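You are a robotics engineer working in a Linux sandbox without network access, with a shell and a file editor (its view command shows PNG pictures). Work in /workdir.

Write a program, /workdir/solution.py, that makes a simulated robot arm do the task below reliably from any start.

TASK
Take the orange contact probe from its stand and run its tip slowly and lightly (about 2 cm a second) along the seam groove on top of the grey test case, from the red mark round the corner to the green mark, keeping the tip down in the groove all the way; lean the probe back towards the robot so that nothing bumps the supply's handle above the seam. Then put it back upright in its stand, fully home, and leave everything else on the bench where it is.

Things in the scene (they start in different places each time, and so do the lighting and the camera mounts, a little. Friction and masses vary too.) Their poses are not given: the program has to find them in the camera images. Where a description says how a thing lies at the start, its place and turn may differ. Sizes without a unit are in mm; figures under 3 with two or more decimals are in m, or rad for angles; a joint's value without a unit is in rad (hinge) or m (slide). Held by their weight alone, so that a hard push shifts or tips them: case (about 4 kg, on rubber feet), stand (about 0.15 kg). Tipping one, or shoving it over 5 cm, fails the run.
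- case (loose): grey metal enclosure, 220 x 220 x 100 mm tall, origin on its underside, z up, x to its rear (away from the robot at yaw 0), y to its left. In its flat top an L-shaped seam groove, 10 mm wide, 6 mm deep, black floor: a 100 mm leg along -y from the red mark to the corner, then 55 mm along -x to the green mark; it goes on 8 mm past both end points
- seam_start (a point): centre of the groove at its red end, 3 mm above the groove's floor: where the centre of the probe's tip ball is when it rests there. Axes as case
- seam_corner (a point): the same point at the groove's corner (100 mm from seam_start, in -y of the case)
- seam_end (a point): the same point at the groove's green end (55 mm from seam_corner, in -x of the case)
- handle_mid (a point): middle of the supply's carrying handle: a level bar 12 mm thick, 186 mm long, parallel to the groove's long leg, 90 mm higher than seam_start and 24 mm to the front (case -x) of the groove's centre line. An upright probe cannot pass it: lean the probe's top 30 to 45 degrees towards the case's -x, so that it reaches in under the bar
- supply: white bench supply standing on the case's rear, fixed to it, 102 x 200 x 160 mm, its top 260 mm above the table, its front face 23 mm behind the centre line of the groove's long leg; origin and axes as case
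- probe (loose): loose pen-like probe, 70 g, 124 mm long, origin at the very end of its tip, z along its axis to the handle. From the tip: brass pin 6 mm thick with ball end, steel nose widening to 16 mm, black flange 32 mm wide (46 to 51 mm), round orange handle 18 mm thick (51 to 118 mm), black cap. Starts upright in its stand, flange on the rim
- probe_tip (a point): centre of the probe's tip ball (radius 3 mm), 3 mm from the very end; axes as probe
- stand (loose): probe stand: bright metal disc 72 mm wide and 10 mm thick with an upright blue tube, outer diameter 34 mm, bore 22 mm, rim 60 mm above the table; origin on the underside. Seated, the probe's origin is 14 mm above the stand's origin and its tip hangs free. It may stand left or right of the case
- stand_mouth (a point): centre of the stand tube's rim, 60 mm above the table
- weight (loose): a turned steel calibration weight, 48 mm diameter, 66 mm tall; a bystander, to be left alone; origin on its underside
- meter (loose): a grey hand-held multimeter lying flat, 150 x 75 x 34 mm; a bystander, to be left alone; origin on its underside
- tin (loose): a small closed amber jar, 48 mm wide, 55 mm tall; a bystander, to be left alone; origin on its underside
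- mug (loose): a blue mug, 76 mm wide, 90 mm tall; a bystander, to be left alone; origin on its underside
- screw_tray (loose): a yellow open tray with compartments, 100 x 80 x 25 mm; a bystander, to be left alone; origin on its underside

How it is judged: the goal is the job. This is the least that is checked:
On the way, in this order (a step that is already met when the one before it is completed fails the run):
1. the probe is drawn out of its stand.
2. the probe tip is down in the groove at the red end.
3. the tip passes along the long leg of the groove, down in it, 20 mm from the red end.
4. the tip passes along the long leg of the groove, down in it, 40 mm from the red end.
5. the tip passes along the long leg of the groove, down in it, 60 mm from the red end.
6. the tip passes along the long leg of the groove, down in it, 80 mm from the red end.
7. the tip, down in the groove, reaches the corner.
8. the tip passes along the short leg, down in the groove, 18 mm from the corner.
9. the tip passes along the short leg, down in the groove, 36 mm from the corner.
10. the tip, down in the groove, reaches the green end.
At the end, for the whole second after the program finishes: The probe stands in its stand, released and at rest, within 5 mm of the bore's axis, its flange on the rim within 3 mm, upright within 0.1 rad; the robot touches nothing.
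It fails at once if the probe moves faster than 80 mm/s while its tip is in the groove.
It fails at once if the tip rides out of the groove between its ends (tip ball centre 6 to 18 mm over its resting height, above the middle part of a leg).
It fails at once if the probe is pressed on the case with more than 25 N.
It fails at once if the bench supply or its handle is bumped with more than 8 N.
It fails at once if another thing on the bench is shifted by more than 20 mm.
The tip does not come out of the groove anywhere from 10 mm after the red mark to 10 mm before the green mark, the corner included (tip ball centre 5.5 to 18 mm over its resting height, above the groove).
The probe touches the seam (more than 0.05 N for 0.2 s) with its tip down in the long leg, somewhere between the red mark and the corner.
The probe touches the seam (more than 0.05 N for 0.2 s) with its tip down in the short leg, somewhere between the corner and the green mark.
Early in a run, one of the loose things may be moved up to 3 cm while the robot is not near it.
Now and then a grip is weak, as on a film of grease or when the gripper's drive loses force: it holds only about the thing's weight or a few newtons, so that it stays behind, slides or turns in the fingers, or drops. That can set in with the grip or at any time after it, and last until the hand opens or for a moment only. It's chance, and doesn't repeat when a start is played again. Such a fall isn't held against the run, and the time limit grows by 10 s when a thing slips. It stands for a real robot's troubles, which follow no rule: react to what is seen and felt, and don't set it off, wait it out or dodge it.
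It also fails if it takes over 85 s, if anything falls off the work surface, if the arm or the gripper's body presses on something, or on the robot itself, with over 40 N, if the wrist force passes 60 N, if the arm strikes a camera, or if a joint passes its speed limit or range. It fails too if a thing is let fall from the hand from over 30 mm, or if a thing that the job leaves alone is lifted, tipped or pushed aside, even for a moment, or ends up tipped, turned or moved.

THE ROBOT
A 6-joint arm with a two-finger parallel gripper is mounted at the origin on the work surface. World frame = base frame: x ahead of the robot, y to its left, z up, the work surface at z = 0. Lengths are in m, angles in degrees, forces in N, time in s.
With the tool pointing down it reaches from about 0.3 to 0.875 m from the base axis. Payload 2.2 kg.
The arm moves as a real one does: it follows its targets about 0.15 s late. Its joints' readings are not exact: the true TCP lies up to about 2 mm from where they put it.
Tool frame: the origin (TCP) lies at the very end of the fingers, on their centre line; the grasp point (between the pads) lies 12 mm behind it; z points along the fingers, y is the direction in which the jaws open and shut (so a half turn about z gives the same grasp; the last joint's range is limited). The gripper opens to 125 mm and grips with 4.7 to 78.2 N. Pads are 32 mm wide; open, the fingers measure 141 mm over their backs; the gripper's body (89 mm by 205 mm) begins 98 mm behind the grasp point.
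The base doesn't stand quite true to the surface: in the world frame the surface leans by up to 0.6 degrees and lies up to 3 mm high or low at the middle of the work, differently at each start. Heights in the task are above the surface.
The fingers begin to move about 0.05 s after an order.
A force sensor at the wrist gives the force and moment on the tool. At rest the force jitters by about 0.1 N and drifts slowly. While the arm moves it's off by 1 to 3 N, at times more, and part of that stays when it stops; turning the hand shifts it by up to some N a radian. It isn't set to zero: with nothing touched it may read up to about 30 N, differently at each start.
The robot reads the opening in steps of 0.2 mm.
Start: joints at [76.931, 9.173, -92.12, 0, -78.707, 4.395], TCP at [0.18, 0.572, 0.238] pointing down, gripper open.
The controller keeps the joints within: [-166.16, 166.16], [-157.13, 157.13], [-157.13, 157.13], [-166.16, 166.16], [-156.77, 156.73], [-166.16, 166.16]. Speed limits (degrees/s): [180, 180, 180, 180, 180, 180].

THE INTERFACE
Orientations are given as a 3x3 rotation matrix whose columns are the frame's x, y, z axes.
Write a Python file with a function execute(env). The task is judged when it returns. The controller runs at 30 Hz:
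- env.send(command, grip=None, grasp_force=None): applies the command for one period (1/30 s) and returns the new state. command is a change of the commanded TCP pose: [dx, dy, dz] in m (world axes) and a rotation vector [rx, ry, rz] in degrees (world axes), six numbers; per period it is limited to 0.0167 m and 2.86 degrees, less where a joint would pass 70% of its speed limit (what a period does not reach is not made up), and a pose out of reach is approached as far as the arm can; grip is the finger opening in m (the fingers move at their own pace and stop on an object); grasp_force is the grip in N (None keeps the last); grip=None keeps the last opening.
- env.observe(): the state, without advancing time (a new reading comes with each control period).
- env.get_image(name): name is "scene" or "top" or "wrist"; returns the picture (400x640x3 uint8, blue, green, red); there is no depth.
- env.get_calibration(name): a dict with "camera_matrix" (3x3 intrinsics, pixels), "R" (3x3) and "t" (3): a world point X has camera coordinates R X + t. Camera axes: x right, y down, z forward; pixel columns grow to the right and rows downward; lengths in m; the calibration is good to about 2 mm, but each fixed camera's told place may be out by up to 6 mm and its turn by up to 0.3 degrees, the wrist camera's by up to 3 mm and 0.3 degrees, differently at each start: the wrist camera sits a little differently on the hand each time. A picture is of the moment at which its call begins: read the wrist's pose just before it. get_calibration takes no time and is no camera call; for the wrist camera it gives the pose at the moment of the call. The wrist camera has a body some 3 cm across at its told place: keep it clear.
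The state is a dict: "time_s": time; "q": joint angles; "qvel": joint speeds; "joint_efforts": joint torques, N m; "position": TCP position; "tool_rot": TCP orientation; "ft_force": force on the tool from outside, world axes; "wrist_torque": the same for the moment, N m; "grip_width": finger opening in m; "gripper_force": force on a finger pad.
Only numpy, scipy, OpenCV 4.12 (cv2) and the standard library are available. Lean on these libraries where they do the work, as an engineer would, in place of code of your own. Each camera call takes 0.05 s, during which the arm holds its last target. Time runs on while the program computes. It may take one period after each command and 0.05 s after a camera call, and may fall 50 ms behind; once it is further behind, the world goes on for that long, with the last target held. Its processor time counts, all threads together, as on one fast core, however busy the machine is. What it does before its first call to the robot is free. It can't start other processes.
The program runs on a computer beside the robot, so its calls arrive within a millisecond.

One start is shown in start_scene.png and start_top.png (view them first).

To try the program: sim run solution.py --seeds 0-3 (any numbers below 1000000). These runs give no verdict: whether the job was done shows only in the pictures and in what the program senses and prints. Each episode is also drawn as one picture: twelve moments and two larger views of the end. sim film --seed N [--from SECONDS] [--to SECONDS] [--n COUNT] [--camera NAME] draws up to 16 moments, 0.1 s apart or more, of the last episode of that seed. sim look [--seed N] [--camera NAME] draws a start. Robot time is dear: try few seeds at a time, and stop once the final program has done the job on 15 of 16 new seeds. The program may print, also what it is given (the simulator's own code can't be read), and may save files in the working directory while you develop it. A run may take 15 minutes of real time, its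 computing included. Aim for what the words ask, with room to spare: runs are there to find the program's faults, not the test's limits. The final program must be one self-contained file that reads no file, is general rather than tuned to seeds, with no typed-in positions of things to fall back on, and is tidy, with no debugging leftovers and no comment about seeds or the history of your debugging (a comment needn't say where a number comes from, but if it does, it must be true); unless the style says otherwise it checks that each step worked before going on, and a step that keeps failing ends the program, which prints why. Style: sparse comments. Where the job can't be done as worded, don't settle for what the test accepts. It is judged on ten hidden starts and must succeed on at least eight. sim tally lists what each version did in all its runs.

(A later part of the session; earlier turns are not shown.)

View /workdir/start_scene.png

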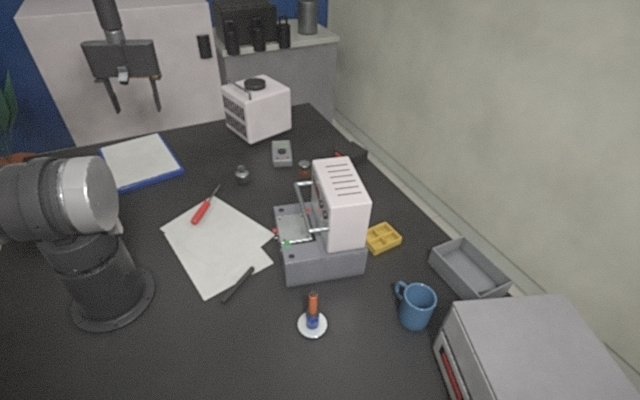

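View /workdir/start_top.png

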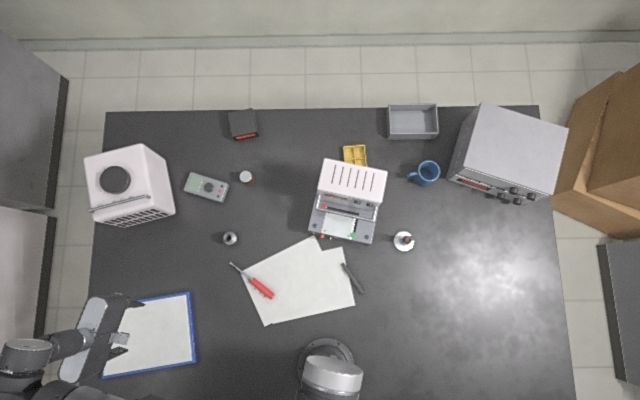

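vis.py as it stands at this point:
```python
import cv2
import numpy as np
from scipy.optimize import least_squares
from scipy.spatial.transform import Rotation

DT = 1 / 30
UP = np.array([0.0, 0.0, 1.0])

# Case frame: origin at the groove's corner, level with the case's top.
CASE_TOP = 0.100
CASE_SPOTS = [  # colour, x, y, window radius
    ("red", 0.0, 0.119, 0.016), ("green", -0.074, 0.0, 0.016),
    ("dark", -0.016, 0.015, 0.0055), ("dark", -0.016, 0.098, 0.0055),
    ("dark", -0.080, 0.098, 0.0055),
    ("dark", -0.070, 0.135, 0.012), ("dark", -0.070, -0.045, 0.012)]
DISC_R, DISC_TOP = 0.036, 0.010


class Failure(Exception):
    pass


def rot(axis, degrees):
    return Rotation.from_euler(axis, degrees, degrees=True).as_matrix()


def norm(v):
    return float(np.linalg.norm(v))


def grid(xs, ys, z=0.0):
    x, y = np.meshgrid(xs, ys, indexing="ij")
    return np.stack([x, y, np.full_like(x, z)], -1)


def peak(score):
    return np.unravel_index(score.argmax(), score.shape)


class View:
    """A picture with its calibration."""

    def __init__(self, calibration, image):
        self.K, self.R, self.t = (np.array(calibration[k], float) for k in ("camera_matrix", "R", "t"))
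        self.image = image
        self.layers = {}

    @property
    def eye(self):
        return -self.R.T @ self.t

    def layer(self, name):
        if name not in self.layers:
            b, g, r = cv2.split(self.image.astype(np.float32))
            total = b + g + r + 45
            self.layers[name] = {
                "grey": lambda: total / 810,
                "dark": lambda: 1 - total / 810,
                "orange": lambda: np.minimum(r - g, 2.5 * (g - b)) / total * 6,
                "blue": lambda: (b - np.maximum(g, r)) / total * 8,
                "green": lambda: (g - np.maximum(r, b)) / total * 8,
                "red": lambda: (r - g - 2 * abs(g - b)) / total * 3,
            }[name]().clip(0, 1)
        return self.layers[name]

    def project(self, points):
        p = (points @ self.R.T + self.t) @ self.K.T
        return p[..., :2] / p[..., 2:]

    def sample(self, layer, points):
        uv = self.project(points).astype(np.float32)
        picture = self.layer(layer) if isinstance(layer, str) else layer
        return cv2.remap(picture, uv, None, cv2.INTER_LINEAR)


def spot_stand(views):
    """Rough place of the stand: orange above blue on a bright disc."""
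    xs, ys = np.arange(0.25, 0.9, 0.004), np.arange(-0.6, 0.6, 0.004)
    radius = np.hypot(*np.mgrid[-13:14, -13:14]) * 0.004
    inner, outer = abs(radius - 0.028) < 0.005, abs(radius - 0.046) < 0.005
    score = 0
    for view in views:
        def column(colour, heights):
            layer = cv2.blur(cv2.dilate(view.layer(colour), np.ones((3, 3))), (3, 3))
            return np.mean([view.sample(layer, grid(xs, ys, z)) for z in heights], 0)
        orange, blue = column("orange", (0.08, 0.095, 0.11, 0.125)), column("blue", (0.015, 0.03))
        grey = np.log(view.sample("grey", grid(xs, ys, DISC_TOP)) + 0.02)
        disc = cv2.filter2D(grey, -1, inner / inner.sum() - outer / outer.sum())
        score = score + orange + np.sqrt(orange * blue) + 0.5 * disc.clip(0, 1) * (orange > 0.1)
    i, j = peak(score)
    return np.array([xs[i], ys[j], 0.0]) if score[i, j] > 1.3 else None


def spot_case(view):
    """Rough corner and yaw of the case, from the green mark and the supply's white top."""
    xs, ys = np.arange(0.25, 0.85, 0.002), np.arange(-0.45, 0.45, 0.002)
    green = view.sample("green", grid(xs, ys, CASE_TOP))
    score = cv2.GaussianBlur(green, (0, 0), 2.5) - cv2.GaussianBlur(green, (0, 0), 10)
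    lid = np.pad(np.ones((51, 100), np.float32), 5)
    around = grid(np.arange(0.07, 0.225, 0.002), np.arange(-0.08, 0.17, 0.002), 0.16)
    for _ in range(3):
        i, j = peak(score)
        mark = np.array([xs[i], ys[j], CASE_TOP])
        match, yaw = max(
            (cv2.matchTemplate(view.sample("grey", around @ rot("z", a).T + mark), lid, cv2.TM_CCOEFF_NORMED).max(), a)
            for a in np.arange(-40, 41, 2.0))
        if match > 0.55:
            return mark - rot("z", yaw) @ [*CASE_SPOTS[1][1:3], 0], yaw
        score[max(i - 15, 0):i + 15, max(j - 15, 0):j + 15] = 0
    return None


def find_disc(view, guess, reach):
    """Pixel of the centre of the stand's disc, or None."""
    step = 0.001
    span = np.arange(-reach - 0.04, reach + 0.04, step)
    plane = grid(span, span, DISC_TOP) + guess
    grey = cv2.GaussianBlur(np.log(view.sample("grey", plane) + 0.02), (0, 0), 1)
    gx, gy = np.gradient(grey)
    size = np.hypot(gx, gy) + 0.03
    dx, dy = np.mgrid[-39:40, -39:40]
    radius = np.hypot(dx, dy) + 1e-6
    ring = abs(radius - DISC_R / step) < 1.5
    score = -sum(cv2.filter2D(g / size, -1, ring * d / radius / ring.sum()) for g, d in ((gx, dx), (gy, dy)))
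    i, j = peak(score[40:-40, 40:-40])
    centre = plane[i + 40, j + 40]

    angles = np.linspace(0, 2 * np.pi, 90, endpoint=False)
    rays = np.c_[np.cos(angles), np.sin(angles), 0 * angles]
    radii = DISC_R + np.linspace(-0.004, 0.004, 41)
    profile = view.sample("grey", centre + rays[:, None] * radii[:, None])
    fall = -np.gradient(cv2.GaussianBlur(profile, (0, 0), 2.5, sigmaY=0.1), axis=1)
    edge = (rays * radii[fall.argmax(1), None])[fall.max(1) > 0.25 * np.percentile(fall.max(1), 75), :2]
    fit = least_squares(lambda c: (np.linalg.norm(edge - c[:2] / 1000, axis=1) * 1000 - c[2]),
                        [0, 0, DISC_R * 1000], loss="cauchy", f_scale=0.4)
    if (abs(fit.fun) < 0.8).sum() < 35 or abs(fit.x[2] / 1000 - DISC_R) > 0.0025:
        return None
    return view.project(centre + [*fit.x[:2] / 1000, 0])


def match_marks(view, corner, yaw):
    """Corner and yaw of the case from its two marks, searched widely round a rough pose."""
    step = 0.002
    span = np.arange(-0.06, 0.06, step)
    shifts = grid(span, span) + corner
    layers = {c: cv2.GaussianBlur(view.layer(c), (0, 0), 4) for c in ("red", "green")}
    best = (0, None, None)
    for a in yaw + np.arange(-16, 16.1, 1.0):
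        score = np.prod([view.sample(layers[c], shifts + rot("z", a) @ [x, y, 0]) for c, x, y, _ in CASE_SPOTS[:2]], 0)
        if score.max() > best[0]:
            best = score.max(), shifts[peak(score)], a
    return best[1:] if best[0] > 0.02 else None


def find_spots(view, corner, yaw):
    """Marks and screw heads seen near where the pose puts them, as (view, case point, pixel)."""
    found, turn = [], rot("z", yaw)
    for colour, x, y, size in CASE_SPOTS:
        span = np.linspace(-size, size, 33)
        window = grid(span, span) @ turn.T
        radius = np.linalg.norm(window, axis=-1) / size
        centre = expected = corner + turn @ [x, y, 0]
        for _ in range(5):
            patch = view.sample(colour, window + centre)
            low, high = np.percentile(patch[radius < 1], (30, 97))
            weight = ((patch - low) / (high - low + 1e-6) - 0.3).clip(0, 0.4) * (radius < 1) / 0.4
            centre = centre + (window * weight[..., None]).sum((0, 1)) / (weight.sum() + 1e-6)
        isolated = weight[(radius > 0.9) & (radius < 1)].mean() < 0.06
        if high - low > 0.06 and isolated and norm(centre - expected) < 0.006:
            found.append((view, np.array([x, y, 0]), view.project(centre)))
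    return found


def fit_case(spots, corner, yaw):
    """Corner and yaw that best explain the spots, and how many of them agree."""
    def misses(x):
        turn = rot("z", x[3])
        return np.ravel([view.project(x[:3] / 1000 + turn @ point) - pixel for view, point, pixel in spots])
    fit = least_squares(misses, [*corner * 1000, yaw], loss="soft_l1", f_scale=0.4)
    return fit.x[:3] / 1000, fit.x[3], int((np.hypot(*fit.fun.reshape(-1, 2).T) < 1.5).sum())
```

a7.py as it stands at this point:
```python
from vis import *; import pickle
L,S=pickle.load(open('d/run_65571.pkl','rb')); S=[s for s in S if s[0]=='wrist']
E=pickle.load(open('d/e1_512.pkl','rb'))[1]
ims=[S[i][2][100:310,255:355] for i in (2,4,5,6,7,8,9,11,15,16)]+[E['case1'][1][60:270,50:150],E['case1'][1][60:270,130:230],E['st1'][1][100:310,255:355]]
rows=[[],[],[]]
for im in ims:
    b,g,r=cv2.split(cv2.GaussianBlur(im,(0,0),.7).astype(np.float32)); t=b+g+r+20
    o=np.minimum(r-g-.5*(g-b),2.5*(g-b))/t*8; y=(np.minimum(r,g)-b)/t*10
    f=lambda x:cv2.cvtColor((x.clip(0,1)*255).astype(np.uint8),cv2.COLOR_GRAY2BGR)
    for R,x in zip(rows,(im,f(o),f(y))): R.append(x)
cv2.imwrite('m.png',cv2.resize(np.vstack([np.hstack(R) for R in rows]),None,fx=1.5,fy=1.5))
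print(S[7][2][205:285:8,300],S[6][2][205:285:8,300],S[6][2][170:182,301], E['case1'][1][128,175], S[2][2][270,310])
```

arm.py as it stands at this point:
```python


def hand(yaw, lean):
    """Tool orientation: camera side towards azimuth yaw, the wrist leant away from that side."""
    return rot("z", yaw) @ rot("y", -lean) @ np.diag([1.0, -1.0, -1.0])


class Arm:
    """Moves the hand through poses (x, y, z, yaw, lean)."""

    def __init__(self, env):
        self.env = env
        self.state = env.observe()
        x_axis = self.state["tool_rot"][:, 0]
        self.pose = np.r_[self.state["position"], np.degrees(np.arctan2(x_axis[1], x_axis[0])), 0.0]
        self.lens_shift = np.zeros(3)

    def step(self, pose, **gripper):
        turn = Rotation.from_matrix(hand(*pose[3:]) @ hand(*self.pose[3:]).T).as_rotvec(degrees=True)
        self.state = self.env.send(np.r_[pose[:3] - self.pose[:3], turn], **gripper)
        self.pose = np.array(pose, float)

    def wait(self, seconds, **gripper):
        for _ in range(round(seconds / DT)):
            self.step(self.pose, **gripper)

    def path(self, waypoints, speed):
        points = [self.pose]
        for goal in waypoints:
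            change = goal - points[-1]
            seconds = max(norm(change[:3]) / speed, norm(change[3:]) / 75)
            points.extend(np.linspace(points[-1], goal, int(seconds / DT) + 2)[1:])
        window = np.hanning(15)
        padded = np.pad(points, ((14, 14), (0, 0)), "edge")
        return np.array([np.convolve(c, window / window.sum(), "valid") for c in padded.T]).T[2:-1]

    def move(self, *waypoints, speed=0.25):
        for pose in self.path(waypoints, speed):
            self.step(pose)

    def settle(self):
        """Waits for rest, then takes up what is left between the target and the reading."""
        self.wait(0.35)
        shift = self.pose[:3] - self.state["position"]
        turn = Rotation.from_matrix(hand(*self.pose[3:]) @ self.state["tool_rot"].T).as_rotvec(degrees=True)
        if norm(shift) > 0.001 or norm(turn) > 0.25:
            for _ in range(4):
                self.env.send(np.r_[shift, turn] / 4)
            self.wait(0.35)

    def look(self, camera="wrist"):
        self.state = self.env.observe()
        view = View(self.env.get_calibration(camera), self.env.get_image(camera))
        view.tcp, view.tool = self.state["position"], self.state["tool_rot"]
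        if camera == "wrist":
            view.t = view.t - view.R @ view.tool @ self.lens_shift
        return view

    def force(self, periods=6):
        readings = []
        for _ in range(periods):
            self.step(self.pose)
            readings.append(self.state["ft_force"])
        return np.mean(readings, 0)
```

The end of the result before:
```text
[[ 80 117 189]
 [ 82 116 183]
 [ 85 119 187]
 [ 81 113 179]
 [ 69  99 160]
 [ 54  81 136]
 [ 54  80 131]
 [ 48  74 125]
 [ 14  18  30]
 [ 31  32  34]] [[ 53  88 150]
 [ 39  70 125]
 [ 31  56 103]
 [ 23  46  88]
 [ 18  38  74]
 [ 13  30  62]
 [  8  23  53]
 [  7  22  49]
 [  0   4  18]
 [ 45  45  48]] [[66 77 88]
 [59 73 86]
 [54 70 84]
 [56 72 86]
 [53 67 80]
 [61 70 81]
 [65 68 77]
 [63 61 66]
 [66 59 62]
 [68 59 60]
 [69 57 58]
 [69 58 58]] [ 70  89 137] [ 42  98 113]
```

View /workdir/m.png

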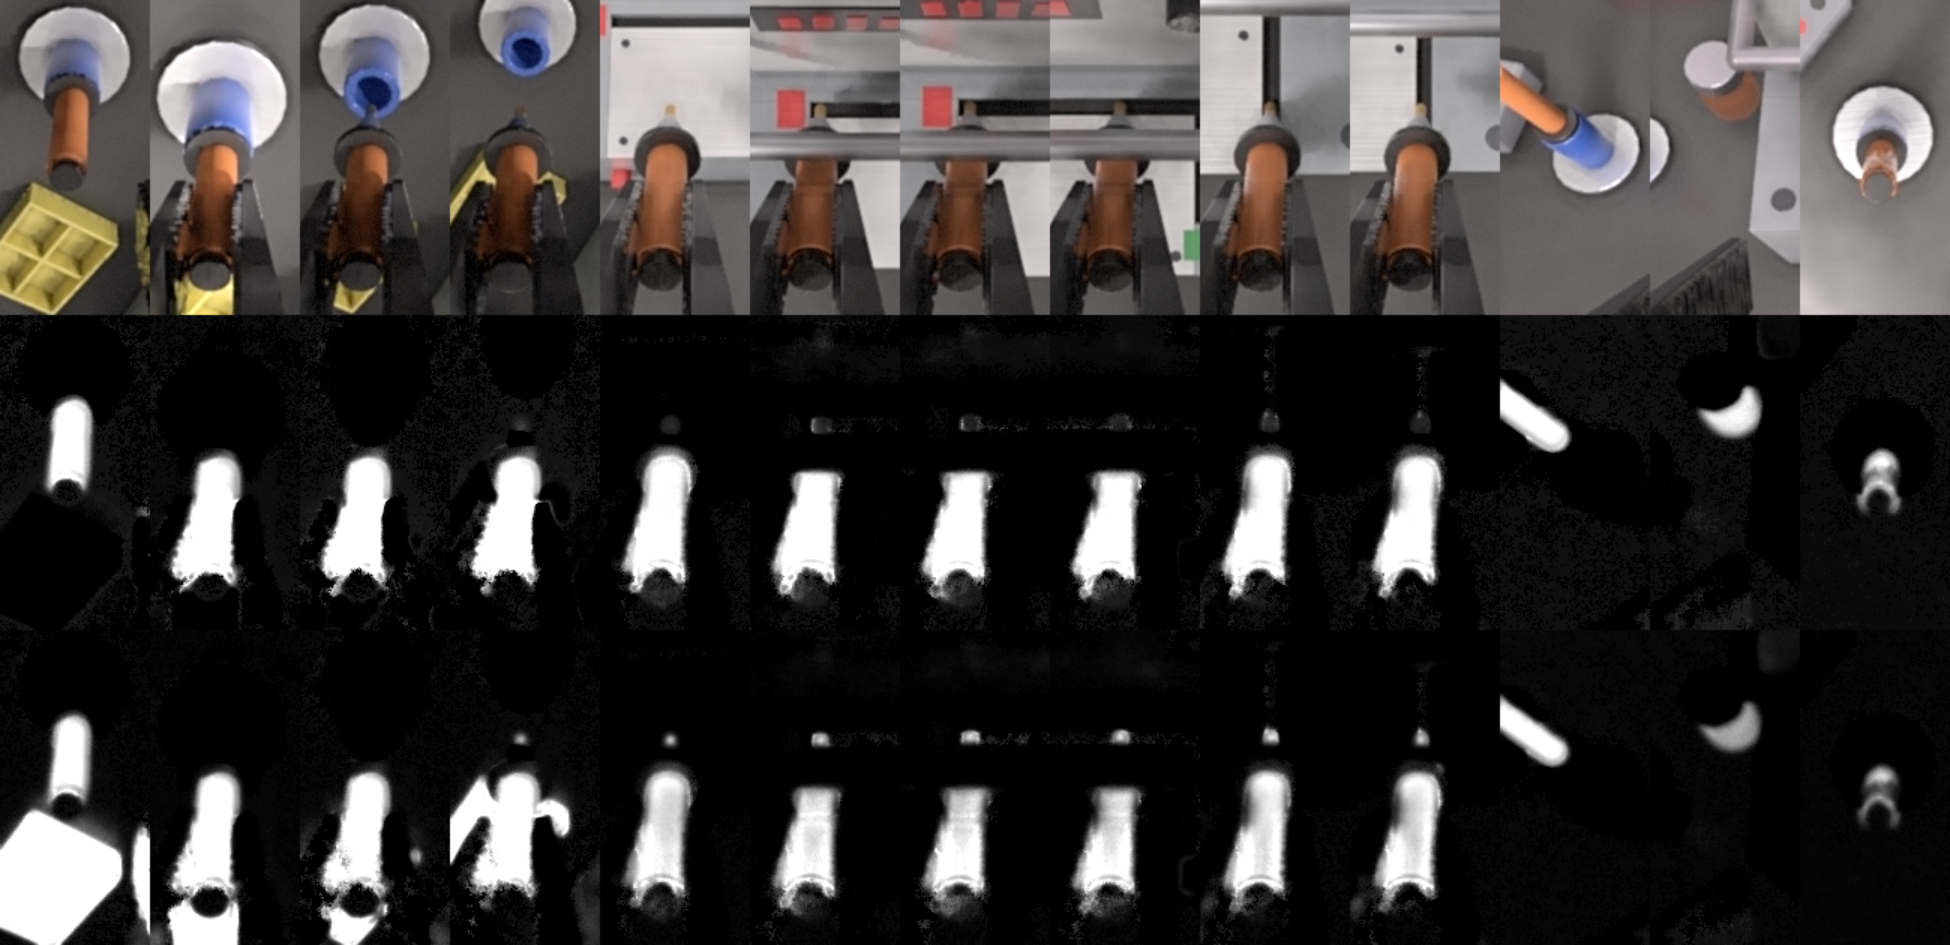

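```bash
cd /workdir; python3 - <<'E'
s=open('vis.py').read()
a=s.index('    def layer(self, name):'); b=s.index('    def project(self')
s=s[:a]+'''    def layer(self, name):
        if name not in self.layers:
            b, g, r = cv2.split(self.image.astype(np.float32))
            total = b + g + r + 45
            orange = np.minimum(r - 1.5 * g + 0.5 * b, 2.5 * (g - b))
            self.layers[name] = {
                "grey": lambda: total / 810,
                "dark": lambda: 1 - total / 810,
                "orange": lambda: orange / total * 8,
                "handle": lambda: half_level(orange) * (cv2.blur(orange / total, (3, 3)) > 0.04),
                "brass": lambda: (np.minimum(r, g) - b + 30) / 255,
                "blue": lambda: (b - np.maximum(g, r)) / total * 8,
                "green": lambda: (g - np.maximum(r, b)) / total * 8,
                "red": lambda: (r - g - 2 * abs(g - b)) / total * 3,
            }[name]().clip(0, 1)
        return self.layers[name]

'''+s[b:]
s=s.replace('''class View:''','''def half_level(signal):
    """Soft mask whose edge lies at half the nearby maximum."""
    top = cv2.dilate(cv2.blur(signal, (3, 3)), np.ones((7, 7)))
    return (2.5 * signal / np.maximum(top, 6) - 0.75).clip(0, 1)


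class View:''')
s=s.replace('''DISC_R, DISC_TOP = 0.036, 0.010
''','''DISC_R, DISC_TOP = 0.036, 0.010

# Probe: distances along its axis from the centre of the tip ball.
PROBE_PARTS = [(0.043, 0.048, 0.016, 0), (0.048, 0.115, 0.009, 255), (0.115, 0.121, 0.0073, 0)]  # from, to, radius, ink
BRASS_MIDDLE = 0.002
''')
s+='''

def draw_handle(view, tip, axis, box):
    """The orange handle as it should appear inside box (left, top, right, bottom)."""
    canvas = np.zeros((box[3] - box[1], box[2] - box[0]), np.uint8)
    side = np.cross(axis, view.eye - tip)
    side /= norm(side)
    angles = np.linspace(0, 2 * np.pi, 20, endpoint=False)
    circle = np.outer(np.cos(angles), side) + np.outer(np.sin(angles), np.cross(axis, side))
    level = (view.eye - tip) @ axis
    for start, end, radius, ink in sorted(PROBE_PARTS, key=lambda p: -max(p[0] - level, level - p[1])):
        rims = np.vstack([tip + axis * s + circle * (radius - 0.0004) for s in (start, end)])
        outline = cv2.convexHull(((view.project(rims) - box[:2]) * 16).clip(-3e4, 3e4).astype(np.int32))
        cv2.fillConvexPoly(canvas, outline, ink, cv2.LINE_AA, 4)
    return canvas.astype(np.float32) / 255


def fit_probe(views, place, starts, prior, spread):
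    """Fits parameters (mm, degrees) that place() turns into the probe's tip and axis.

    Returns them with the share of the drawn handle that is orange in the pictures.
    """
    targets = []
    for view in views:
        ends = np.array([view.project(tip + np.outer([0.045, 0.12], axis)) for tip, axis in map(place, starts)])
        corners = np.r_[ends.min((0, 1)) - 30, ends.max((0, 1)) + 30]
        box = corners.clip([0, 0, 8, 8], [632, 392, 640, 400]).astype(int)
        targets.append((view, box, view.layer("handle")[box[1]:box[3], box[0]:box[2]]))

    def compare(x):
        pairs = [(draw_handle(view, *place(x), box), seen) for view, box, seen in targets]
        return sum((d * seen).sum() for d, seen in pairs), sum(d.sum() for d, _ in pairs)

    def cost(x):
        overlap, area = compare(x)
        return area - 2 * overlap + 4 * np.sum(((x - prior) / spread) ** 2)

    x = min(np.array(starts, float), key=cost)
    simplex = np.vstack([x, x + np.diag(np.minimum(spread, 3.0))])
    x = minimize(cost, x, method="Nelder-Mead",
                 options=dict(initial_simplex=simplex, xatol=0.1, fatol=0.5, maxfev=250)).x
    overlap, area = compare(x)
    return x, overlap / (area + 1)


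def find_brass(view, expected, reach=6):
    """Pixel of the brass pin within reach pixels of a world point, or None."""
    centre = view.project(expected)
    half = reach + 5
    patch = cv2.GaussianBlur(cv2.getRectSubPix(view.layer("brass"), (2 * half + 1,) * 2, tuple(centre)), (0, 0), 1)
    patch -= np.median(patch)
    offsets = np.stack(np.meshgrid(*[np.arange(-half, half + 1)] * 2), -1)
    best = peak(patch * (np.linalg.norm(offsets, axis=-1) <= reach))
    if patch[best] < 0.025 or patch[best] < 0.9 * patch.max():
        return None
    weight = (patch - 0.4 * patch[best]).clip(0) * (np.linalg.norm(offsets - offsets[best], axis=-1) < 7)
    return centre + (offsets * weight[..., None]).sum((0, 1)) / weight.sum()
'''
s=s.replace('import least_squares','import least_squares, minimize')
open('vis.py','w').write(s)
E
cat > a8.py <<'E'
from vis import *; import pickle,time
np.set_printoptions(precision=2,suppress=True,linewidth=170)
L,S=pickle.load(open('d/run_65571.pkl','rb')); S=[s for s in S if s[0]=='wrist']
def held(x):
    c,s=np.cos(np.radians(x[2])),np.sin(np.radians(x[2])); u=np.array([-s,0,-c]); w=np.array([c,0,-s])
    return np.array([0,x[3]/1000,-.012])+w*x[0]/1000-u*x[1]/1000,u
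for i in range(4,18):
    n,c,im,st=S[i]; v=View(c,im); v.t=v.t-v.R@st['tool_rot']@[.00207,-.00208,0]
    pl=lambda x:(st['position']+st['tool_rot']@held(x)[0],st['tool_rot']@held(x)[1])
    x0=np.array([.6,96,20,0]); t=time.time()
    r=fit_probe([v],pl,[x0],x0,np.array([1,3,.7,1])); t1=time.time()-t
    r2=fit_probe([v],pl,[[.6,s,a,0] for s in range(60,130,6) for a in range(-20,70,5)],x0,np.array([2,30,30,1]));t2=time.time()-t
    tip,u=pl(r[0]); b=find_brass(v,tip+u*.002)
    print(i,r,r2,round(t1,3),round(t2,3),b,v.project(tip+u*.002))
from vis import spot_stand; import glob
for f in sorted(glob.glob('d/still*')):
    D=pickle.load(open(f,'rb')); V=[View(*D[n]) for n in ('top','scene')]; print(spot_stand(V)*1000)
E
python3 a8.py
```

```text
4 (array([ 1.02, 90.6 , 20.53, -0.81]), np.float32(0.9404)) (array([ 2.6 , 88.86, 20.61, -0.64]), np.float32(0.9322121)) 0.046 0.153 None [300.72 173.72]
5 (array([ 0.65, 91.9 , 20.56, -1.02]), np.float32(0.9241519)) (array([ 2.36, 89.89, 19.91, -0.89]), np.float32(0.92108893)) 0.048 0.174 None [300.46 173.32]
6 (array([ 0.37, 91.94, 20.56, -0.78]), np.float32(0.9240164)) (array([ 2.4 , 89.76, 19.61, -0.83]), np.float32(0.92326707)) 0.045 0.144 [301.71 172.23] [300.8 173.6]
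7 (array([ 1.24, 91.37, 20.67, -0.47]), np.float32(0.9527471)) (array([ 1.98, 90.39, 20.5 , -0.46]), np.float32(0.9503577)) 0.035 0.132 [301.55 173.05] [301.12 172.81]
8 (array([-0.42, 91.15, 18.54, -0.65]), np.float32(0.908123)) (array([ 2.7 , 85.67, 13.6 , -0.65]), np.float32(0.949417)) 0.044 0.159 [301.37 172.71] [301.03 178.27]
9 (array([-0.86, 92.09, 18.78, -0.77]), np.float32(0.9011951)) (array([ 1.92, 86.05, 13.81, -0.84]), np.float32(0.9393315)) 0.035 0.155 [301.32 170.94] [300.94 177.81]
10 (array([-0.27, 91.02, 18.63, -0.74]), np.float32(0.9049066)) (array([ 2.2 , 86.23, 14.48, -0.67]), np.float32(0.9367288)) 0.038 0.139 [301.28 170.67] [300.94 178.02]
11 (array([-0.61, 91.47, 18.49, -0.65]), np.float32(0.898421)) (array([ 1.53, 86.84, 13.97, -0.78]), np.float32(0.9377108)) 0.04 0.151 [301.24 170.83] [301.06 178.36]
12 (array([-0.75, 91.58, 18.36, -0.81]), np.float32(0.90155834)) (array([ 1.85, 86.18, 13.88, -0.76]), np.float32(0.9359751)) 0.045 0.15 None [300.89 178.65]
13 (array([ 0.82, 91.99, 20.73, -0.57]), np.float32(0.94949466)) (array([ 1.84, 90.6 , 20.76, -0.54]), np.float32(0.94224304)) 0.027 0.126 None [301.05 172.76]
14 (array([ 0.88, 91.84, 20.7 , -0.45]), np.float32(0.9501252)) (array([ 1.37, 91.42, 21.32, -0.4 ]), np.float32(0.9436706)) 0.034 0.136 [301.09 171.37] [301.15 172.86]
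15 (array([ 0.95, 91.94, 20.74, -0.52]), np.float32(0.9551126)) (array([ 0.94, 91.94, 21.65, -0.49]), np.float32(0.9480372)) 0.03 0.13 [300.96 171.25] [301.09 172.66]
16 (array([ 0.77, 92.11, 20.63, -0.46]), np.float32(0.9497331)) (array([ 1.07, 91.75, 20.51, -0.51]), np.float32(0.94897026)) 0.032 0.126 [301.51 172.32] [301.18 172.91]
17 (array([ 0.83, 91.61, 20.44, -0.79]), np.float32(0.9278311)) (array([ 2.35, 89.78, 20.02, -0.77]), np.float32(0.9236945)) 0.032 0.137 None [300.76 173.45]
[ 434. -384.    0.]
[ 482. -456.    0.]
[514. 252.   0.]
[ 554. -328.    0.]
[630. 296.   0.]
[ 562. -420.    0.]
[ 518. -384.    0.]
[ 458. -276.    0.]
```

```bash
cd /workdir; cat > arm.py <<'E'


def hand(yaw, lean):
    """Tool orientation: camera side towards azimuth yaw, wrist leant away from that side."""
    return rot("z", yaw) @ rot("y", -lean) @ np.diag([1.0, -1.0, -1.0])


def held_probe(hold):
    """Tip and axis in the tool frame.

    hold: offset across the pads, distance from grasp point to tip, angle to the fingers, offset along the jaws.
    """
    across, _, axis = (rot("y", hold[2]) * [1, 1, -1]).T
    return np.array([0, hold[3], -12]) / 1000 + (across * hold[0] - axis * hold[1]) / 1000, axis


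def tip_at(point, hold, yaw, lean):
    return np.r_[point - hand(yaw, lean) @ held_probe(hold)[0], yaw, lean]


def kinematics(q):
    """TCP position, tool orientation and Jacobian."""
    frame, point, axes, origins = np.eye(3), np.zeros(3), [], []
    turns = Rotation.from_rotvec(JOINT_AXES * q[:, None]).as_matrix()
    for axis, turn, link in zip(JOINT_AXES, turns, LINKS):
        axes.append(frame @ axis)
        origins.append(point)
        frame = frame @ turn
        point = point + frame @ link
    return point, frame * [-1, -1, 1], np.c_[np.cross(axes, point - origins), axes].T


def interpolate(poses, metres, degrees):
    points = [poses[0]]
    for goal in poses[1:]:
        change = goal - points[-1]
        count = int(max(norm(change[:3]) / metres, norm(change[3:]) / degrees))
        points.extend(np.linspace(points[-1], goal, count + 2)[1:])
    return np.array(points)


class Arm:
    """Moves the hand through poses (x, y, z, yaw, lean)."""

    def __init__(self, env):
        self.env = env
        self.state = env.observe()
        x_axis = self.state["tool_rot"][:, 0]
        self.pose = np.r_[self.state["position"], azimuth(x_axis), 0.0]
        self.lens_shift = np.zeros(3)
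        self.holding = False
        self.forces = deque(maxlen=6)

    def step(self, pose, **gripper):
        turn = Rotation.from_matrix(hand(*pose[3:]) @ hand(*self.pose[3:]).T).as_rotvec(degrees=True)
        self.state = self.env.send(np.r_[pose[:3] - self.pose[:3], turn], **gripper)
        self.pose = np.array(pose, float)
        self.forces.append(self.state["ft_force"])
        if self.holding and self.state["grip_width"] < 0.012:
            self.holding = False
            raise Setback("the probe left the fingers")

    def force(self, periods=6):
        return np.mean(list(self.forces)[-periods:], 0)

    def wait(self, seconds, **gripper):
        for _ in range(round(seconds / DT)):
            self.step(self.pose, **gripper)

    def path(self, waypoints, speed, start=None):
        points = interpolate([self.pose if start is None else start, *waypoints], speed * DT, TURN_RATE * DT)
        window = np.hanning(15) / np.hanning(15).sum()
        return ndimage.convolve1d(np.pad(points, ((5, 6), (0, 0)), "edge"), window, axis=0, mode="nearest")

    def move(self, *waypoints, speed=0.25):
        for pose in self.path(waypoints, speed):
            self.step(pose)

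    def settle(self):
        """Waits for rest, then takes up what is left between the target and the reading."""
        self.wait(0.3)
        for _ in range(3):
            shift = self.pose[:3] - self.state["position"]
            turn = Rotation.from_matrix(hand(*self.pose[3:]) @ self.state["tool_rot"].T).as_rotvec(degrees=True)
            if norm(shift) < 0.002 and norm(turn) < 0.4:
                return
            count = 4 + int(max(norm(shift) / 0.003, norm(turn)))
            for _ in range(count):
                self.env.send(np.r_[shift, turn] / count)
            self.wait(0.4)
        raise Failure("the arm does not reach its target")

    def can_follow(self, waypoints):
        """Whether the joints stay in range and clear of singular postures on the way."""
        q = np.radians(self.state["q"])
        for pose in interpolate([self.pose, *waypoints], 0.04, 12)[1:]:
            before, goal = q, hand(*pose[3:])
            for _ in range(2):
                point, tool, jacobian = kinematics(q)
                error = np.r_[pose[:3] - point, Rotation.from_matrix(goal @ tool.T).as_rotvec()]
                q = q + np.linalg.solve(jacobian, error)
            degrees = np.degrees(q)
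            if (abs(degrees) > JOINT_LIMITS - 5).any() or min(abs(degrees[[2, 4]])) < 15 or abs(q - before).max() > 0.4:
                return False
        return True

    def look(self, camera="wrist"):
        self.state = self.env.observe()
        view = View(self.env.get_calibration(camera), self.env.get_image(camera))
        view.tcp, view.tool = self.state["position"], self.state["tool_rot"]
        if camera == "wrist":
            view.t = view.t - view.R @ view.tool @ self.lens_shift
        return view

    def close(self):
        self.wait(0.3, grip=0.0, grasp_force=GRIP_FORCE)
        for _ in range(20):
            width = self.state["grip_width"]
            self.wait(0.1)
            if abs(width - self.state["grip_width"]) < 0.0003:
                break
        self.holding = 0.014 < self.state["grip_width"] < 0.021
        if not self.holding:
            raise Setback("the fingers did not close on the handle")

    def open(self):
        self.holding = False
        self.wait(0.4, grip=OPENING)

    def lower(self, fast_to, lowest, press):
        """Descends until it presses with about the given force; False if it reaches the lowest height first."""
        zero = self.force()
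        while self.pose[2] > lowest:
            speed = np.clip(0.004 + 3 * (self.pose[2] - fast_to), 0.004, 0.04)
            self.step(self.pose - np.r_[UP, 0, 0] * speed * DT)
            if (self.force(2) - zero)[2] > press + 50 * (speed - 0.004):
                self.wait(0.2)
                if (self.force(3) - zero)[2] > press:
                    return True
        self.wait(0.2)
        return (self.force(3) - zero)[2] > press
E
cat > job.py <<'E'


class Job:
    def __init__(self, env):
        self.arm = Arm(env)
        self.hold = HOLD.copy()
        self.traced = False

    def run(self):
        self.find_things()
        for _ in range(4):
            try:
                self.take_probe()
                self.land()
                self.trace()
            except Setback as setback:
                self.report(setback)
            self.put_back()
            if self.traced:
                return
        raise Failure("the seam could not be traced")

    def report(self, text):
        print(f"{self.arm.state['time_s']:.1f} s: {text}")

    # Geometry

    def on_case(self, x, y, z):
        return self.corner + rot("z", self.yaw) @ [x, y, z]

    def in_case(self, points):
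        return (points - self.corner) @ rot("z", self.yaw)

    def clearance(self, poses):
        """Least distance from the hand to the case, the supply and its handle."""
        points = self.in_case(np.vstack([pose[:3] + HAND_POINTS @ hand(*pose[3:]).T for pose in poses]))
        gaps = np.maximum(CASE_BOXES[:, None, 0] - points, points - CASE_BOXES[:, None, 1])
        return np.linalg.norm(gaps.clip(0), axis=-1).min()

    def grasp_pose(self, yaw, lift=0.0, hold=HOLD):
        return tip_at(self.seat + UP * lift, hold, yaw, -hold[2])

    def stand_yaws(self, hold):
        """Hand yaws at the stand, best first: leaning towards the robot and clear of the supply."""
        def merit(turn):
            room = self.clearance([self.grasp_pose(azimuth(self.seat) + turn, 0, hold)])
            return min(room, 0.06) + abs(turn) * 2e-4
        turns = [side * turn for side in (1, -1) for turn in range(135, 59, -15)]
        turns.sort(key=lambda turn: merit(turn) + 1e-3 * np.sign(turn * self.seat[1]), reverse=True)
        return [azimuth(self.seat) + turn for turn in turns]

    def route(self, goal):
        """Waypoints to a pose at carrying height, passing in front of the case if it is in the way."""
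        start = self.arm.pose.copy()
        start[2] = max(start[2], goal[2])
        (x0, y0, _), (x1, y1, _) = self.in_case(np.array([start[:3], goal[:3]]))
        if norm(goal[:2] - start[:2]) < 0.06:
            return [start, goal]
        points = np.array([start[:3], self.on_case(min(x0, FRONT), y0 + 0.2 * (y1 - y0), 0),
                           self.on_case(min(x1, FRONT), y0 + 0.8 * (y1 - y0), 0), goal[:3]])
        along = np.r_[0, np.cumsum(np.linalg.norm(np.diff(points[:, :2], axis=0), axis=1))]
        poses = start + np.outer(along / along[-1], goal - start)
        poses[:, :2] = points[:, :2]
        return list(poses)

    def leave_case(self):
        """Backs the hand out from under the supply's handle."""
        x, y, z = self.in_case(self.arm.pose[:3])
        if x > -0.11 and -0.09 < y < 0.18 and z < 0.16:
            self.arm.move(self.arm.pose + np.r_[UP * 0.012, 0, 0],
                          np.r_[self.on_case(-0.13, y, max(z + 0.04, 0.11)), self.arm.pose[3:]], speed=0.06)

    # Seeing

    def find_things(self):
        arm = self.arm
        for _ in range(3):
            views = [arm.look("top"), arm.look("scene")]
            stand, case = spot_stand(views), spot_case(views[0])
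            if stand is not None and case is not None:
                break
        else:
            raise Failure("the stand or the case is not in sight")
        self.corner, self.yaw = case
        self.seat = stand + UP * SEATED_TIP
        self.stand_yaw = self.stand_yaws(HOLD)[0]

        def over(yaw, height):
            return np.r_[stand - hand(yaw, 0) @ LENS_OFFSET + UP * height, yaw, 0]

        # Two looks straight down, with the hand turned, also show how the camera sits on the hand.
        first_yaw = self.stand_yaw - 120 * np.sign(self.stand_yaw - azimuth(stand))
        arm.wait(DT, grip=OPENING)
        arm.move(np.r_[arm.pose[:2], SAFE_HEIGHT, arm.pose[3:]], over(first_yaw, SAFE_HEIGHT), speed=0.38)
        sights = []
        for yaw in (first_yaw, self.stand_yaw):
            arm.move(over(yaw, 0.22))
            arm.settle()
            view, pixel = self.sight_disc(stand)
            stand = view.on_plane(pixel, DISC_TOP) - UP * DISC_TOP
            sights.append((view.tool[:2, :2], stand[:2]))
        system = np.vstack([np.c_[np.eye(2), -tool] for tool, _ in sights])
        x = np.linalg.solve(system, np.concatenate([seen for _, seen in sights]))
        self.report(f'lens {x[2:]*1000}')
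        if norm(x[2:]) < 0.008:
            stand[:2], arm.lens_shift[:2] = x[:2], x[2:]
        self.seat = stand + UP * SEATED_TIP
        self.disc_offset = None

    def sight_disc(self, guess):
        for _ in range(3):
            view = self.arm.look()
            pixel = find_disc(view, guess * [1, 1, 0], 0.05)
            if pixel is not None:
                return view, pixel
        raise Failure("the stand's disc is not in sight")

    def seated_probe(self, spread):
        """Where the tip is if the probe stands upright in its stand, else None."""
        view = self.arm.look()
        starts = [[x, y, 0] for x in (-3, 0, 3) for y in (-3, 0, 3)]
        shift, share = fit_probe([view], lambda x: (self.seat + x / 1000, UP), starts, np.zeros(3), np.array(spread))
        self.report(f'seated {shift} {share}')
        return self.seat + shift / 1000 if share > 0.7 and abs(shift[:2]).max() < 6 else None

    def measure_hold(self):
        """Measures how the probe sits in the fingers; True if it has moved there."""
        view = self.arm.look()

        def place(hold):
            tip, axis = held_probe(hold)
            return view.tcp + view.tool @ tip, view.tool @ axis

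        hold, share = fit_probe([view], place, [self.hold], self.hold, np.array([1.0, 3.0, 0.7, 1.0]))
        change = abs(hold - self.hold)
        moved = share < 0.8 or change[1] > 3.5 or change[2] > 2
        self.report(f'hold {hold} {share} {self.arm.state["gripper_force"]:.1f}')
        if moved:
            starts = [[hold[0], length, angle, 0] for length in range(60, 125, 6) for angle in range(-30, 80, 5)]
            hold, share = fit_probe([view], place, starts, self.hold, np.array([2.0, 30.0, 30.0, 1.0]))
            self.report(f'HOLD {hold} {share}')
            if share < 0.6:
                self.arm.holding = False
                raise Setback("the probe is not seen in the fingers")
        self.hold = hold
        return moved

    def check_hold(self):
        if self.measure_hold():
            raise Setback("the probe slipped in the fingers")

    def find_seam(self):
        for _ in range(4):
            rough = self.corner
            view = self.arm.look()
            pose = match_marks(view, self.corner, self.yaw)
            agree = 0
            for _ in range(2):
                spots = find_spots(view, *pose) if pose else []
                if len(spots) >= 3:
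                    *pose, agree = fit_case(spots, *pose)
            self.report(f'case {pose} {agree}')
            if pose:
                self.corner, self.yaw = pose
            if agree >= 4 and norm((self.corner - rough)[:2]) < 0.015 and abs(self.corner[2] - CASE_TOP) < 0.015:
                return
            self.corner[2] = CASE_TOP
            self.arm.move(np.r_[self.on_case(*SEAM_VIEW) + (0 if pose else UP * 0.02), self.yaw, 20])
            self.arm.settle()
        raise Failure("the seam's marks are not in sight")

    # Steps

    def take_probe(self):
        arm = self.arm
        arm.move(self.grasp_pose(self.stand_yaw, HOVER))
        arm.settle()
        first = self.disc_offset is None
        tip = self.seated_probe([0.7, 0.7, 6] if first else [2, 2, 0.7])
        if tip is None:
            raise Setback("the probe is not seen in its stand")
        if first:
            self.seat[2] = tip[2]
            view, pixel = self.sight_disc(self.seat)
            self.disc_offset = self.seat - view.on_plane(pixel, DISC_TOP)
            self.report(f'disc {self.disc_offset*1000}')
        self.hold = HOLD.copy()
        arm.move(tip_at(np.r_[tip[:2], self.seat[2]], HOLD, self.stand_yaw, -HOLD[2]), speed=0.1)
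        arm.wait(0.15)
        arm.close()
        self.measure_hold()
        arm.move(arm.pose + np.r_[UP * 0.02, 0, 0], speed=0.05)
        self.check_hold()
        arm.move(self.grasp_pose(self.stand_yaw, HOVER + 0.01), speed=0.08)
        self.check_hold()

    def land(self):
        """Brings the tip down into the groove at the red end."""
        arm = self.arm
        front = self.on_case(*SEAM_VIEW)
        carry = np.r_[front[:2], self.grasp_pose(0, CARRY)[2], self.yaw, -self.hold[2]]
        arm.move(*self.route(carry), np.r_[front, self.yaw, 20])
        arm.settle()
        self.check_hold()
        self.find_seam()

        self.lean = PROBE_LEAN - self.hold[2]
        arm.move(self.groove_pose(-0.03, LONG_LEG, 0.035), self.groove_pose(REAR_BIAS, LONG_LEG, 0.010), speed=0.09)
        arm.settle()
        view = arm.look()
        miss = self.tip_miss(view)
        if miss is None or norm(miss) > 0.004:
            raise Setback("the tip is not where it should be")
        for _, point, pixel in find_spots(view, self.corner, self.yaw):
            if point[1] == CASE_SPOTS[0][2]:
                d = view.on_plane(pixel, self.corner[2]) - self.on_case(*point)
                self.corner = self.corner + d
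                self.report(f'red {self.in_case(self.corner+d)*1000}')
        self.aim = -miss
        self.report(f'miss {self.in_case(self.corner+miss)*1000}')
        arm.move(self.groove_pose(REAR_BIAS, LONG_LEG, 0.007))
        arm.wait(0.2)
        self.zero = arm.force()
        floor = self.groove_pose(0, 0, 0)[2]
        touched = arm.lower(floor + 0.003, floor - 0.006, PRESS - 0.5)
        miss = self.tip_miss(arm.look())
        self.report(f'touch {touched} {(arm.pose[2]-floor)*1000:.1f} {(arm.force(3)-self.zero)@rot("z",self.yaw)} {None if miss is None else self.in_case(self.corner+miss+self.aim)*1000}')
        if not touched or miss is None or norm(miss + self.aim) > 0.003:
            raise Setback("the probe gave way at touch-down")
        if arm.pose[2] > floor + 0.004:
            raise Setback("the tip did not go down into the groove")
        self.aim[2] = arm.pose[2] - floor

    def groove_pose(self, x, y, height):
        return tip_at(self.on_case(x, y, height - 0.003) + self.aim, self.hold, self.yaw, self.lean)

    def tip_miss(self, view, reach=6):
        """Level offset of the brass tip from where the hold puts it, or None if it is not seen."""
        tip, axis = held_probe(self.hold)
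        expected = view.tcp + view.tool @ (tip + axis * BRASS_MIDDLE)
        pixel = find_brass(view, expected, reach)
        return None if pixel is None else view.on_plane(pixel, expected[2]) - expected

    def slide(self, start, end):
        """Runs the tip along a leg, holding a light pressure and yielding to the groove's walls."""
        arm = self.arm
        start, end = self.groove_pose(*start, 0), self.groove_pose(*end, 0)
        across = np.cross(UP, end[:3] - start[:3])
        across /= norm(across)
        side = rise = 0.0
        log=[]
        for pose in [*arm.path([end], TRACE_SPEED, start), *[end] * 5]:
            force = arm.force(2) - self.zero
            log.append(np.r_[force@rot('z',self.yaw),side*1000,rise*1000])
            if norm(force) > 15:
                raise Setback("the tip jammed in the groove")
            push = force @ across
            side = np.clip(side + YIELD * DT * (push - np.clip(push, -0.5, 0.5)), -0.002, 0.002)
            # The bounds allow for the bench's slope, and keep the tip down if the reading drifts or the grip gives.
            slope = 0.012 * norm(pose[:3] - start[:3])
            rise = np.clip(rise + YIELD * DT * (force[2] - PRESS), -0.0008 - slope, 0.0008 + slope)
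            arm.step(pose + np.r_[across * side + UP * rise, 0, 0])
        self.aim = self.aim + across * side + UP * rise
        self.report(f'leg mean {np.mean(log,0)} min {np.min(log,0)} max {np.max(log,0)}')

    def trace(self):
        self.slide((REAR_BIAS, LONG_LEG), (REAR_BIAS, 0))
        reached = REAR_BIAS
        goal = -SHORT_LEG
        for _ in range(3):
            self.slide((reached, 0), (goal, 0))
            view = self.arm.look()
            miss = self.tip_miss(view, 12)
            if miss is None:
                break
            short = self.in_case(view.tcp + view.tool @ held_probe(self.hold)[0] + miss)[0] + SHORT_LEG
            self.report(f'short {short*1000}')
            if short < 0.002:
                break
            reached, goal = goal, goal - short
        self.traced = True

    def put_back(self):
        arm = self.arm
        for _ in range(5):
            try:
                self.leave_case()
                if not arm.holding:
                    self.recover()
                if arm.holding:
                    self.insert()
                    arm.open()
                    arm.move(arm.pose + np.r_[UP * HOVER, 0, 0], speed=0.12)
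                    arm.settle()
                if self.seated_probe([2, 2, 0.7]) is not None:
                    return
                self.report("the probe is not home")
            except Setback as setback:
                self.report(setback)
        raise Failure("the probe could not be put back in its stand")

    def insert(self):
        arm = self.arm
        self.measure_hold()
        tip = arm.pose[:3] + hand(*arm.pose[3:]) @ held_probe(self.hold)[0]
        if norm((tip - self.seat)[:2]) > 0.008 or tip[2] > self.seat[2] + 0.04:
            for yaw in [self.stand_yaw, *self.stand_yaws(self.hold)]:
                route = [*self.route(self.grasp_pose(yaw, CARRY, self.hold)), self.grasp_pose(yaw, HOVER + 0.02, self.hold)]
                if arm.can_follow([*route, self.grasp_pose(yaw, 0, self.hold)]):
                    break
            else:
                raise Failure("no way to the stand is within reach")
            arm.move(*route)
            for _ in range(4):
                arm.wait(0.2)
                moved = self.measure_hold()
                arm.move(self.grasp_pose(yaw, HOVER, self.hold), speed=0.1)
                if not moved:
                    break
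            arm.settle()
            view, pixel = self.sight_disc(self.seat)
            shift = (view.on_plane(pixel, DISC_TOP) + self.disc_offset - self.seat) * [1, 1, 0]
            self.report(f'stand shift {shift*1000}')
            if norm(shift) > 0.003:
                self.seat += shift
                arm.move(self.grasp_pose(yaw, HOVER, self.hold), speed=0.1)
        arm.wait(0.2)
        home = self.grasp_pose(*arm.pose[3:4], 0, self.hold)[2]
        touched = arm.lower(home + 0.003, home - 0.005, 2.5)
        self.report(f'home {touched} {(arm.pose[2]-home)*1000:.1f}')
        if arm.pose[2] > home + 0.008:
            arm.move(arm.pose + np.r_[UP * HOVER, 0, 0], speed=0.06)
            raise Setback("the probe caught on the stand")

    def recover(self):
        for n in ('top','scene','wrist'): self.arm.look(n)
        self.arm.wait(1.5)
        for n in ('top','scene','wrist'): self.arm.look(n)
        raise Failure("dropped")


def execute(env):
    job = Job(env)
    try:
        job.run()
        job.report("done")
    except Failure as failure:
        job.report(f"stopped: {failure}")
E
python3 - <<'E'
s=open('vis.py').read()
s=s.replace('import cv2\nimport numpy as np\n','"""Traces the case\'s seam with the contact probe and puts the probe back in its stand."""\nfrom collections import deque\n\nimport cv2\nimport numpy as np\nfrom scipy import ndimage\n')
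s=s.replace('''DISC_R, DISC_TOP = 0.036, 0.010
''','''CASE_BOXES = np.array([[[-0.095, -0.065, -0.1], [0.13, 0.155, 0.0]],  # case
                       [[0.023, -0.055, 0.0], [0.125, 0.145, 0.16]],  # supply
                       [[-0.03, -0.05, 0.081], [0.023, 0.14, 0.093]]])  # handle
LONG_LEG, SHORT_LEG = 0.100, 0.055
FRONT = -0.155
SEAM_VIEW = (FRONT, 0.05, 0.105)

DISC_R, DISC_TOP = 0.036, 0.010
SEATED_TIP = 0.017
HOVER, CARRY = 0.06, 0.115  # lifts of the probe from its seat
''')
s=s.replace('''BRASS_MIDDLE = 0.002
''','''BRASS_MIDDLE = 0.002

# Held at an angle to the fingers, the tip stays in the wrist camera's sight and the hand has to lean less.
HOLD = np.array([0.5, 96.0, 20.0, 0.0])
PROBE_LEAN = 35.0
REAR_BIAS = 0.0014  # a leaning pin needs room at the long leg's front edge
TRACE_SPEED, PRESS, YIELD = 0.02, 2.5, 0.0006  # m/s, N, m/s per N

GRIP_FORCE, OPENING = 50.0, 0.05
TURN_RATE = 75.0
SAFE_HEIGHT = 0.31
LENS_OFFSET = np.array([0.075, 0.0145, 0.0])
JOINT_AXES = np.array([[0, 0, 1], [0, 1, 0], [0, -1, 0], [0, 0, 1], [0, -1, 0], [0, 0, 1]], float)
LINKS = np.array([[0, 0.0159, 0.3396], [0, 0, 0.4041], [0, 0, 0.5444], [0, -0.0618, 0], [0, 0, 0], [0, 0, 0.3934]])
JOINT_LIMITS = np.array([166.0, 157.0, 157.0, 166.0, 156.0, 166.0])
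HAND_POINTS = np.array(
    [[x, y, z] for x in (-0.016, 0.016) for y in (-0.035, 0.035) for z in np.linspace(-0.1, 0, 5)]  # fingers
    + [[x, y, z] for x in (-0.045, 0.045) for y in np.linspace(-0.103, 0.103, 5) for z in (-0.11, -0.15, -0.2)]  # body
    + [[x, y, z] for x in (-0.055, 0.055) for y in (-0.055, 0.055) for z in (-0.27, -0.35, -0.43)]  # wrist
    + [[0.095, y, z] for y in (-0.005, 0.035) for z in (-0.19, -0.225)])  # camera
''')
s=s.replace('''class Failure(Exception):
    pass
''','''class Setback(Exception):
    """A step went wrong and can be tried again."""


class Failure(Exception):
    """The job cannot go on."""
''')
s=s.replace('''def grid(''','''def azimuth(v):
    return np.degrees(np.arctan2(v[1], v[0]))


def grid(''')
s=s.replace('''    def sample(self''','''    def on_plane(self, pixel, z):
        ray = self.R.T @ np.linalg.solve(self.K, np.r_[pixel, 1])
        return self.eye + ray * (z - self.eye[2]) / ray[2]

    def sample(self''')
open('vis.py','w').write(s)
s=open('job.py').read()
s=s.replace("        self.lean = PROBE_LEAN - self.hold[2]\n","        self.lean, self.aim = PROBE_LEAN - self.hold[2], np.zeros(3)\n")
open('job.py','w').write(s)
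E
cat > mk.sh <<'E'
cat vis.py arm.py job.py > solution.py; cat solution.py harness.py > dev.py
E
sh mk.sh; python3 -c "
from solution import *
print(held_probe(HOLD), kinematics(np.radians([76.931, 9.173, -92.12, 0, -78.707, 4.395]))[:2])"; sim run dev.py --seeds 1-2
```

```text
(array([0.03330378, 0.        , 0.07803948]), array([-0.34202014, -0.        , -0.93969262])) (array([0.17999669, 0.57240418, 0.23852431]), array([[ 3.00106502e-01,  9.53905702e-01, -1.07361416e-18],
       [ 9.53905702e-01, -3.00106502e-01, -1.28491459e-17],
       [ 6.71861154e-18, -5.16379207e-19, -1.00000000e+00]]))
seed 1: stopped at 10.45 s: the program stopped with an error, or used up its computing time (10.45 s, 0.1 s of it while the program computed)
  peaks (forces smoothed over 0.04 s; joint_speed as a share of its limit): {'wrist_N': 2.61, 'joint_speed': 0.41}
  printed:
    Traceback (most recent call last):
      File "/workdir/dev.py", line 801, in execute
        try: _execute(tap)
             ~~~~~~~~^^^^^
      File "/workdir/dev.py", line 780, in execute
        job.run()
        ~~~~~~~^^
      File "/workdir/dev.py", line 448, in run
        self.take_probe()
        ~~~~~~~~~~~~~~~^^
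      File "/workdir/dev.py", line 614, in take_probe
        tip = self.seated_probe([0.7, 0.7, 6] if first else [2, 2, 0.7])
      File "/workdir/dev.py", line 557, in seated_probe
        shift, share = fit_probe([view], lambda x: (self.seat + x / 1000, UP), starts, np.zeros(3), np.array(spread))
                       ~~~~~~~~~^^^^^^^^^^^^^^^^^^^^^^^^^^^^^^^^^^^^^^^^^^^^^^^^^^^^^^^^^^^^^^^^^^^^^^^^^^^^^^^^^^^^^
      File "/workdir/dev.py", line 262, in fit_probe
        ends = np.array([view.project(tip + np.outer([0.045, 0.12], axis)) for tip, axis in map(place, starts)])
                                                                                            ~~~^^^^^^^^^^^^^^^
      File "/workdir/dev.py", line 557, in <lambda>
        shift, share = fit_probe([view], lambda x: (self.seat + x / 1000, UP), starts, np.zeros(3), np.array(spread))
                                                                ~~^~~~~~
    TypeError: unsupported operand type(s) for /: 'list' and 'int'
    key 165290
    8.2 s: lens [1.6995 0.1845]
seed 2: stopped at 10.11 s: the program stopped with an error, or used up its computing time (10.11 s, 0.06 s of it while the program computed)
  peaks (forces smoothed over 0.04 s; joint_speed as a share of its limit): {'wrist_N': 2.6, 'joint_speed': 0.41}
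  printed:
    Traceback (most recent call last):
      File "/workdir/dev.py", line 801, in execute
        try: _execute(tap)
             ~~~~~~~~^^^^^
      File "/workdir/dev.py", line 780, in execute
        job.run()
        ~~~~~~~^^
      File "/workdir/dev.py", line 448, in run
        self.take_probe()
        ~~~~~~~~~~~~~~~^^
      File "/workdir/dev.py", line 614, in take_probe
        tip = self.seated_probe([0.7, 0.7, 6] if first else [2, 2, 0.7])
      File "/workdir/dev.py", line 557, in seated_probe
        shift, share = fit_probe([view], lambda x: (self.seat + x / 1000, UP), starts, np.zeros(3), np.array(spread))
                       ~~~~~~~~~^^^^^^^^^^^^^^^^^^^^^^^^^^^^^^^^^^^^^^^^^^^^^^^^^^^^^^^^^^^^^^^^^^^^^^^^^^^^^^^^^^^^^
      File "/workdir/dev.py", line 262, in fit_probe
        ends = np.array([view.project(tip + np.outer([0.045, 0.12], axis)) for tip, axis in map(place, starts)])
                                                                                            ~~~^^^^^^^^^^^^^^^
      File "/workdir/dev.py", line 557, in <lambda>
        shift, share = fit_probe([view], lambda x: (self.seat + x / 1000, UP), starts, np.zeros(3), np.array(spread))
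                                                                ~~^~~~~~
    TypeError: unsupported operand type(s) for /: 'list' and 'int'
    key 196244
    7.8 s: lens [ 2.3061 -3.4858]
seed 1 drawn, picture: /workdir/pics/film_14_1.png
seed 2 drawn, picture: /workdir/pics/film_14_2.png
2 run
```

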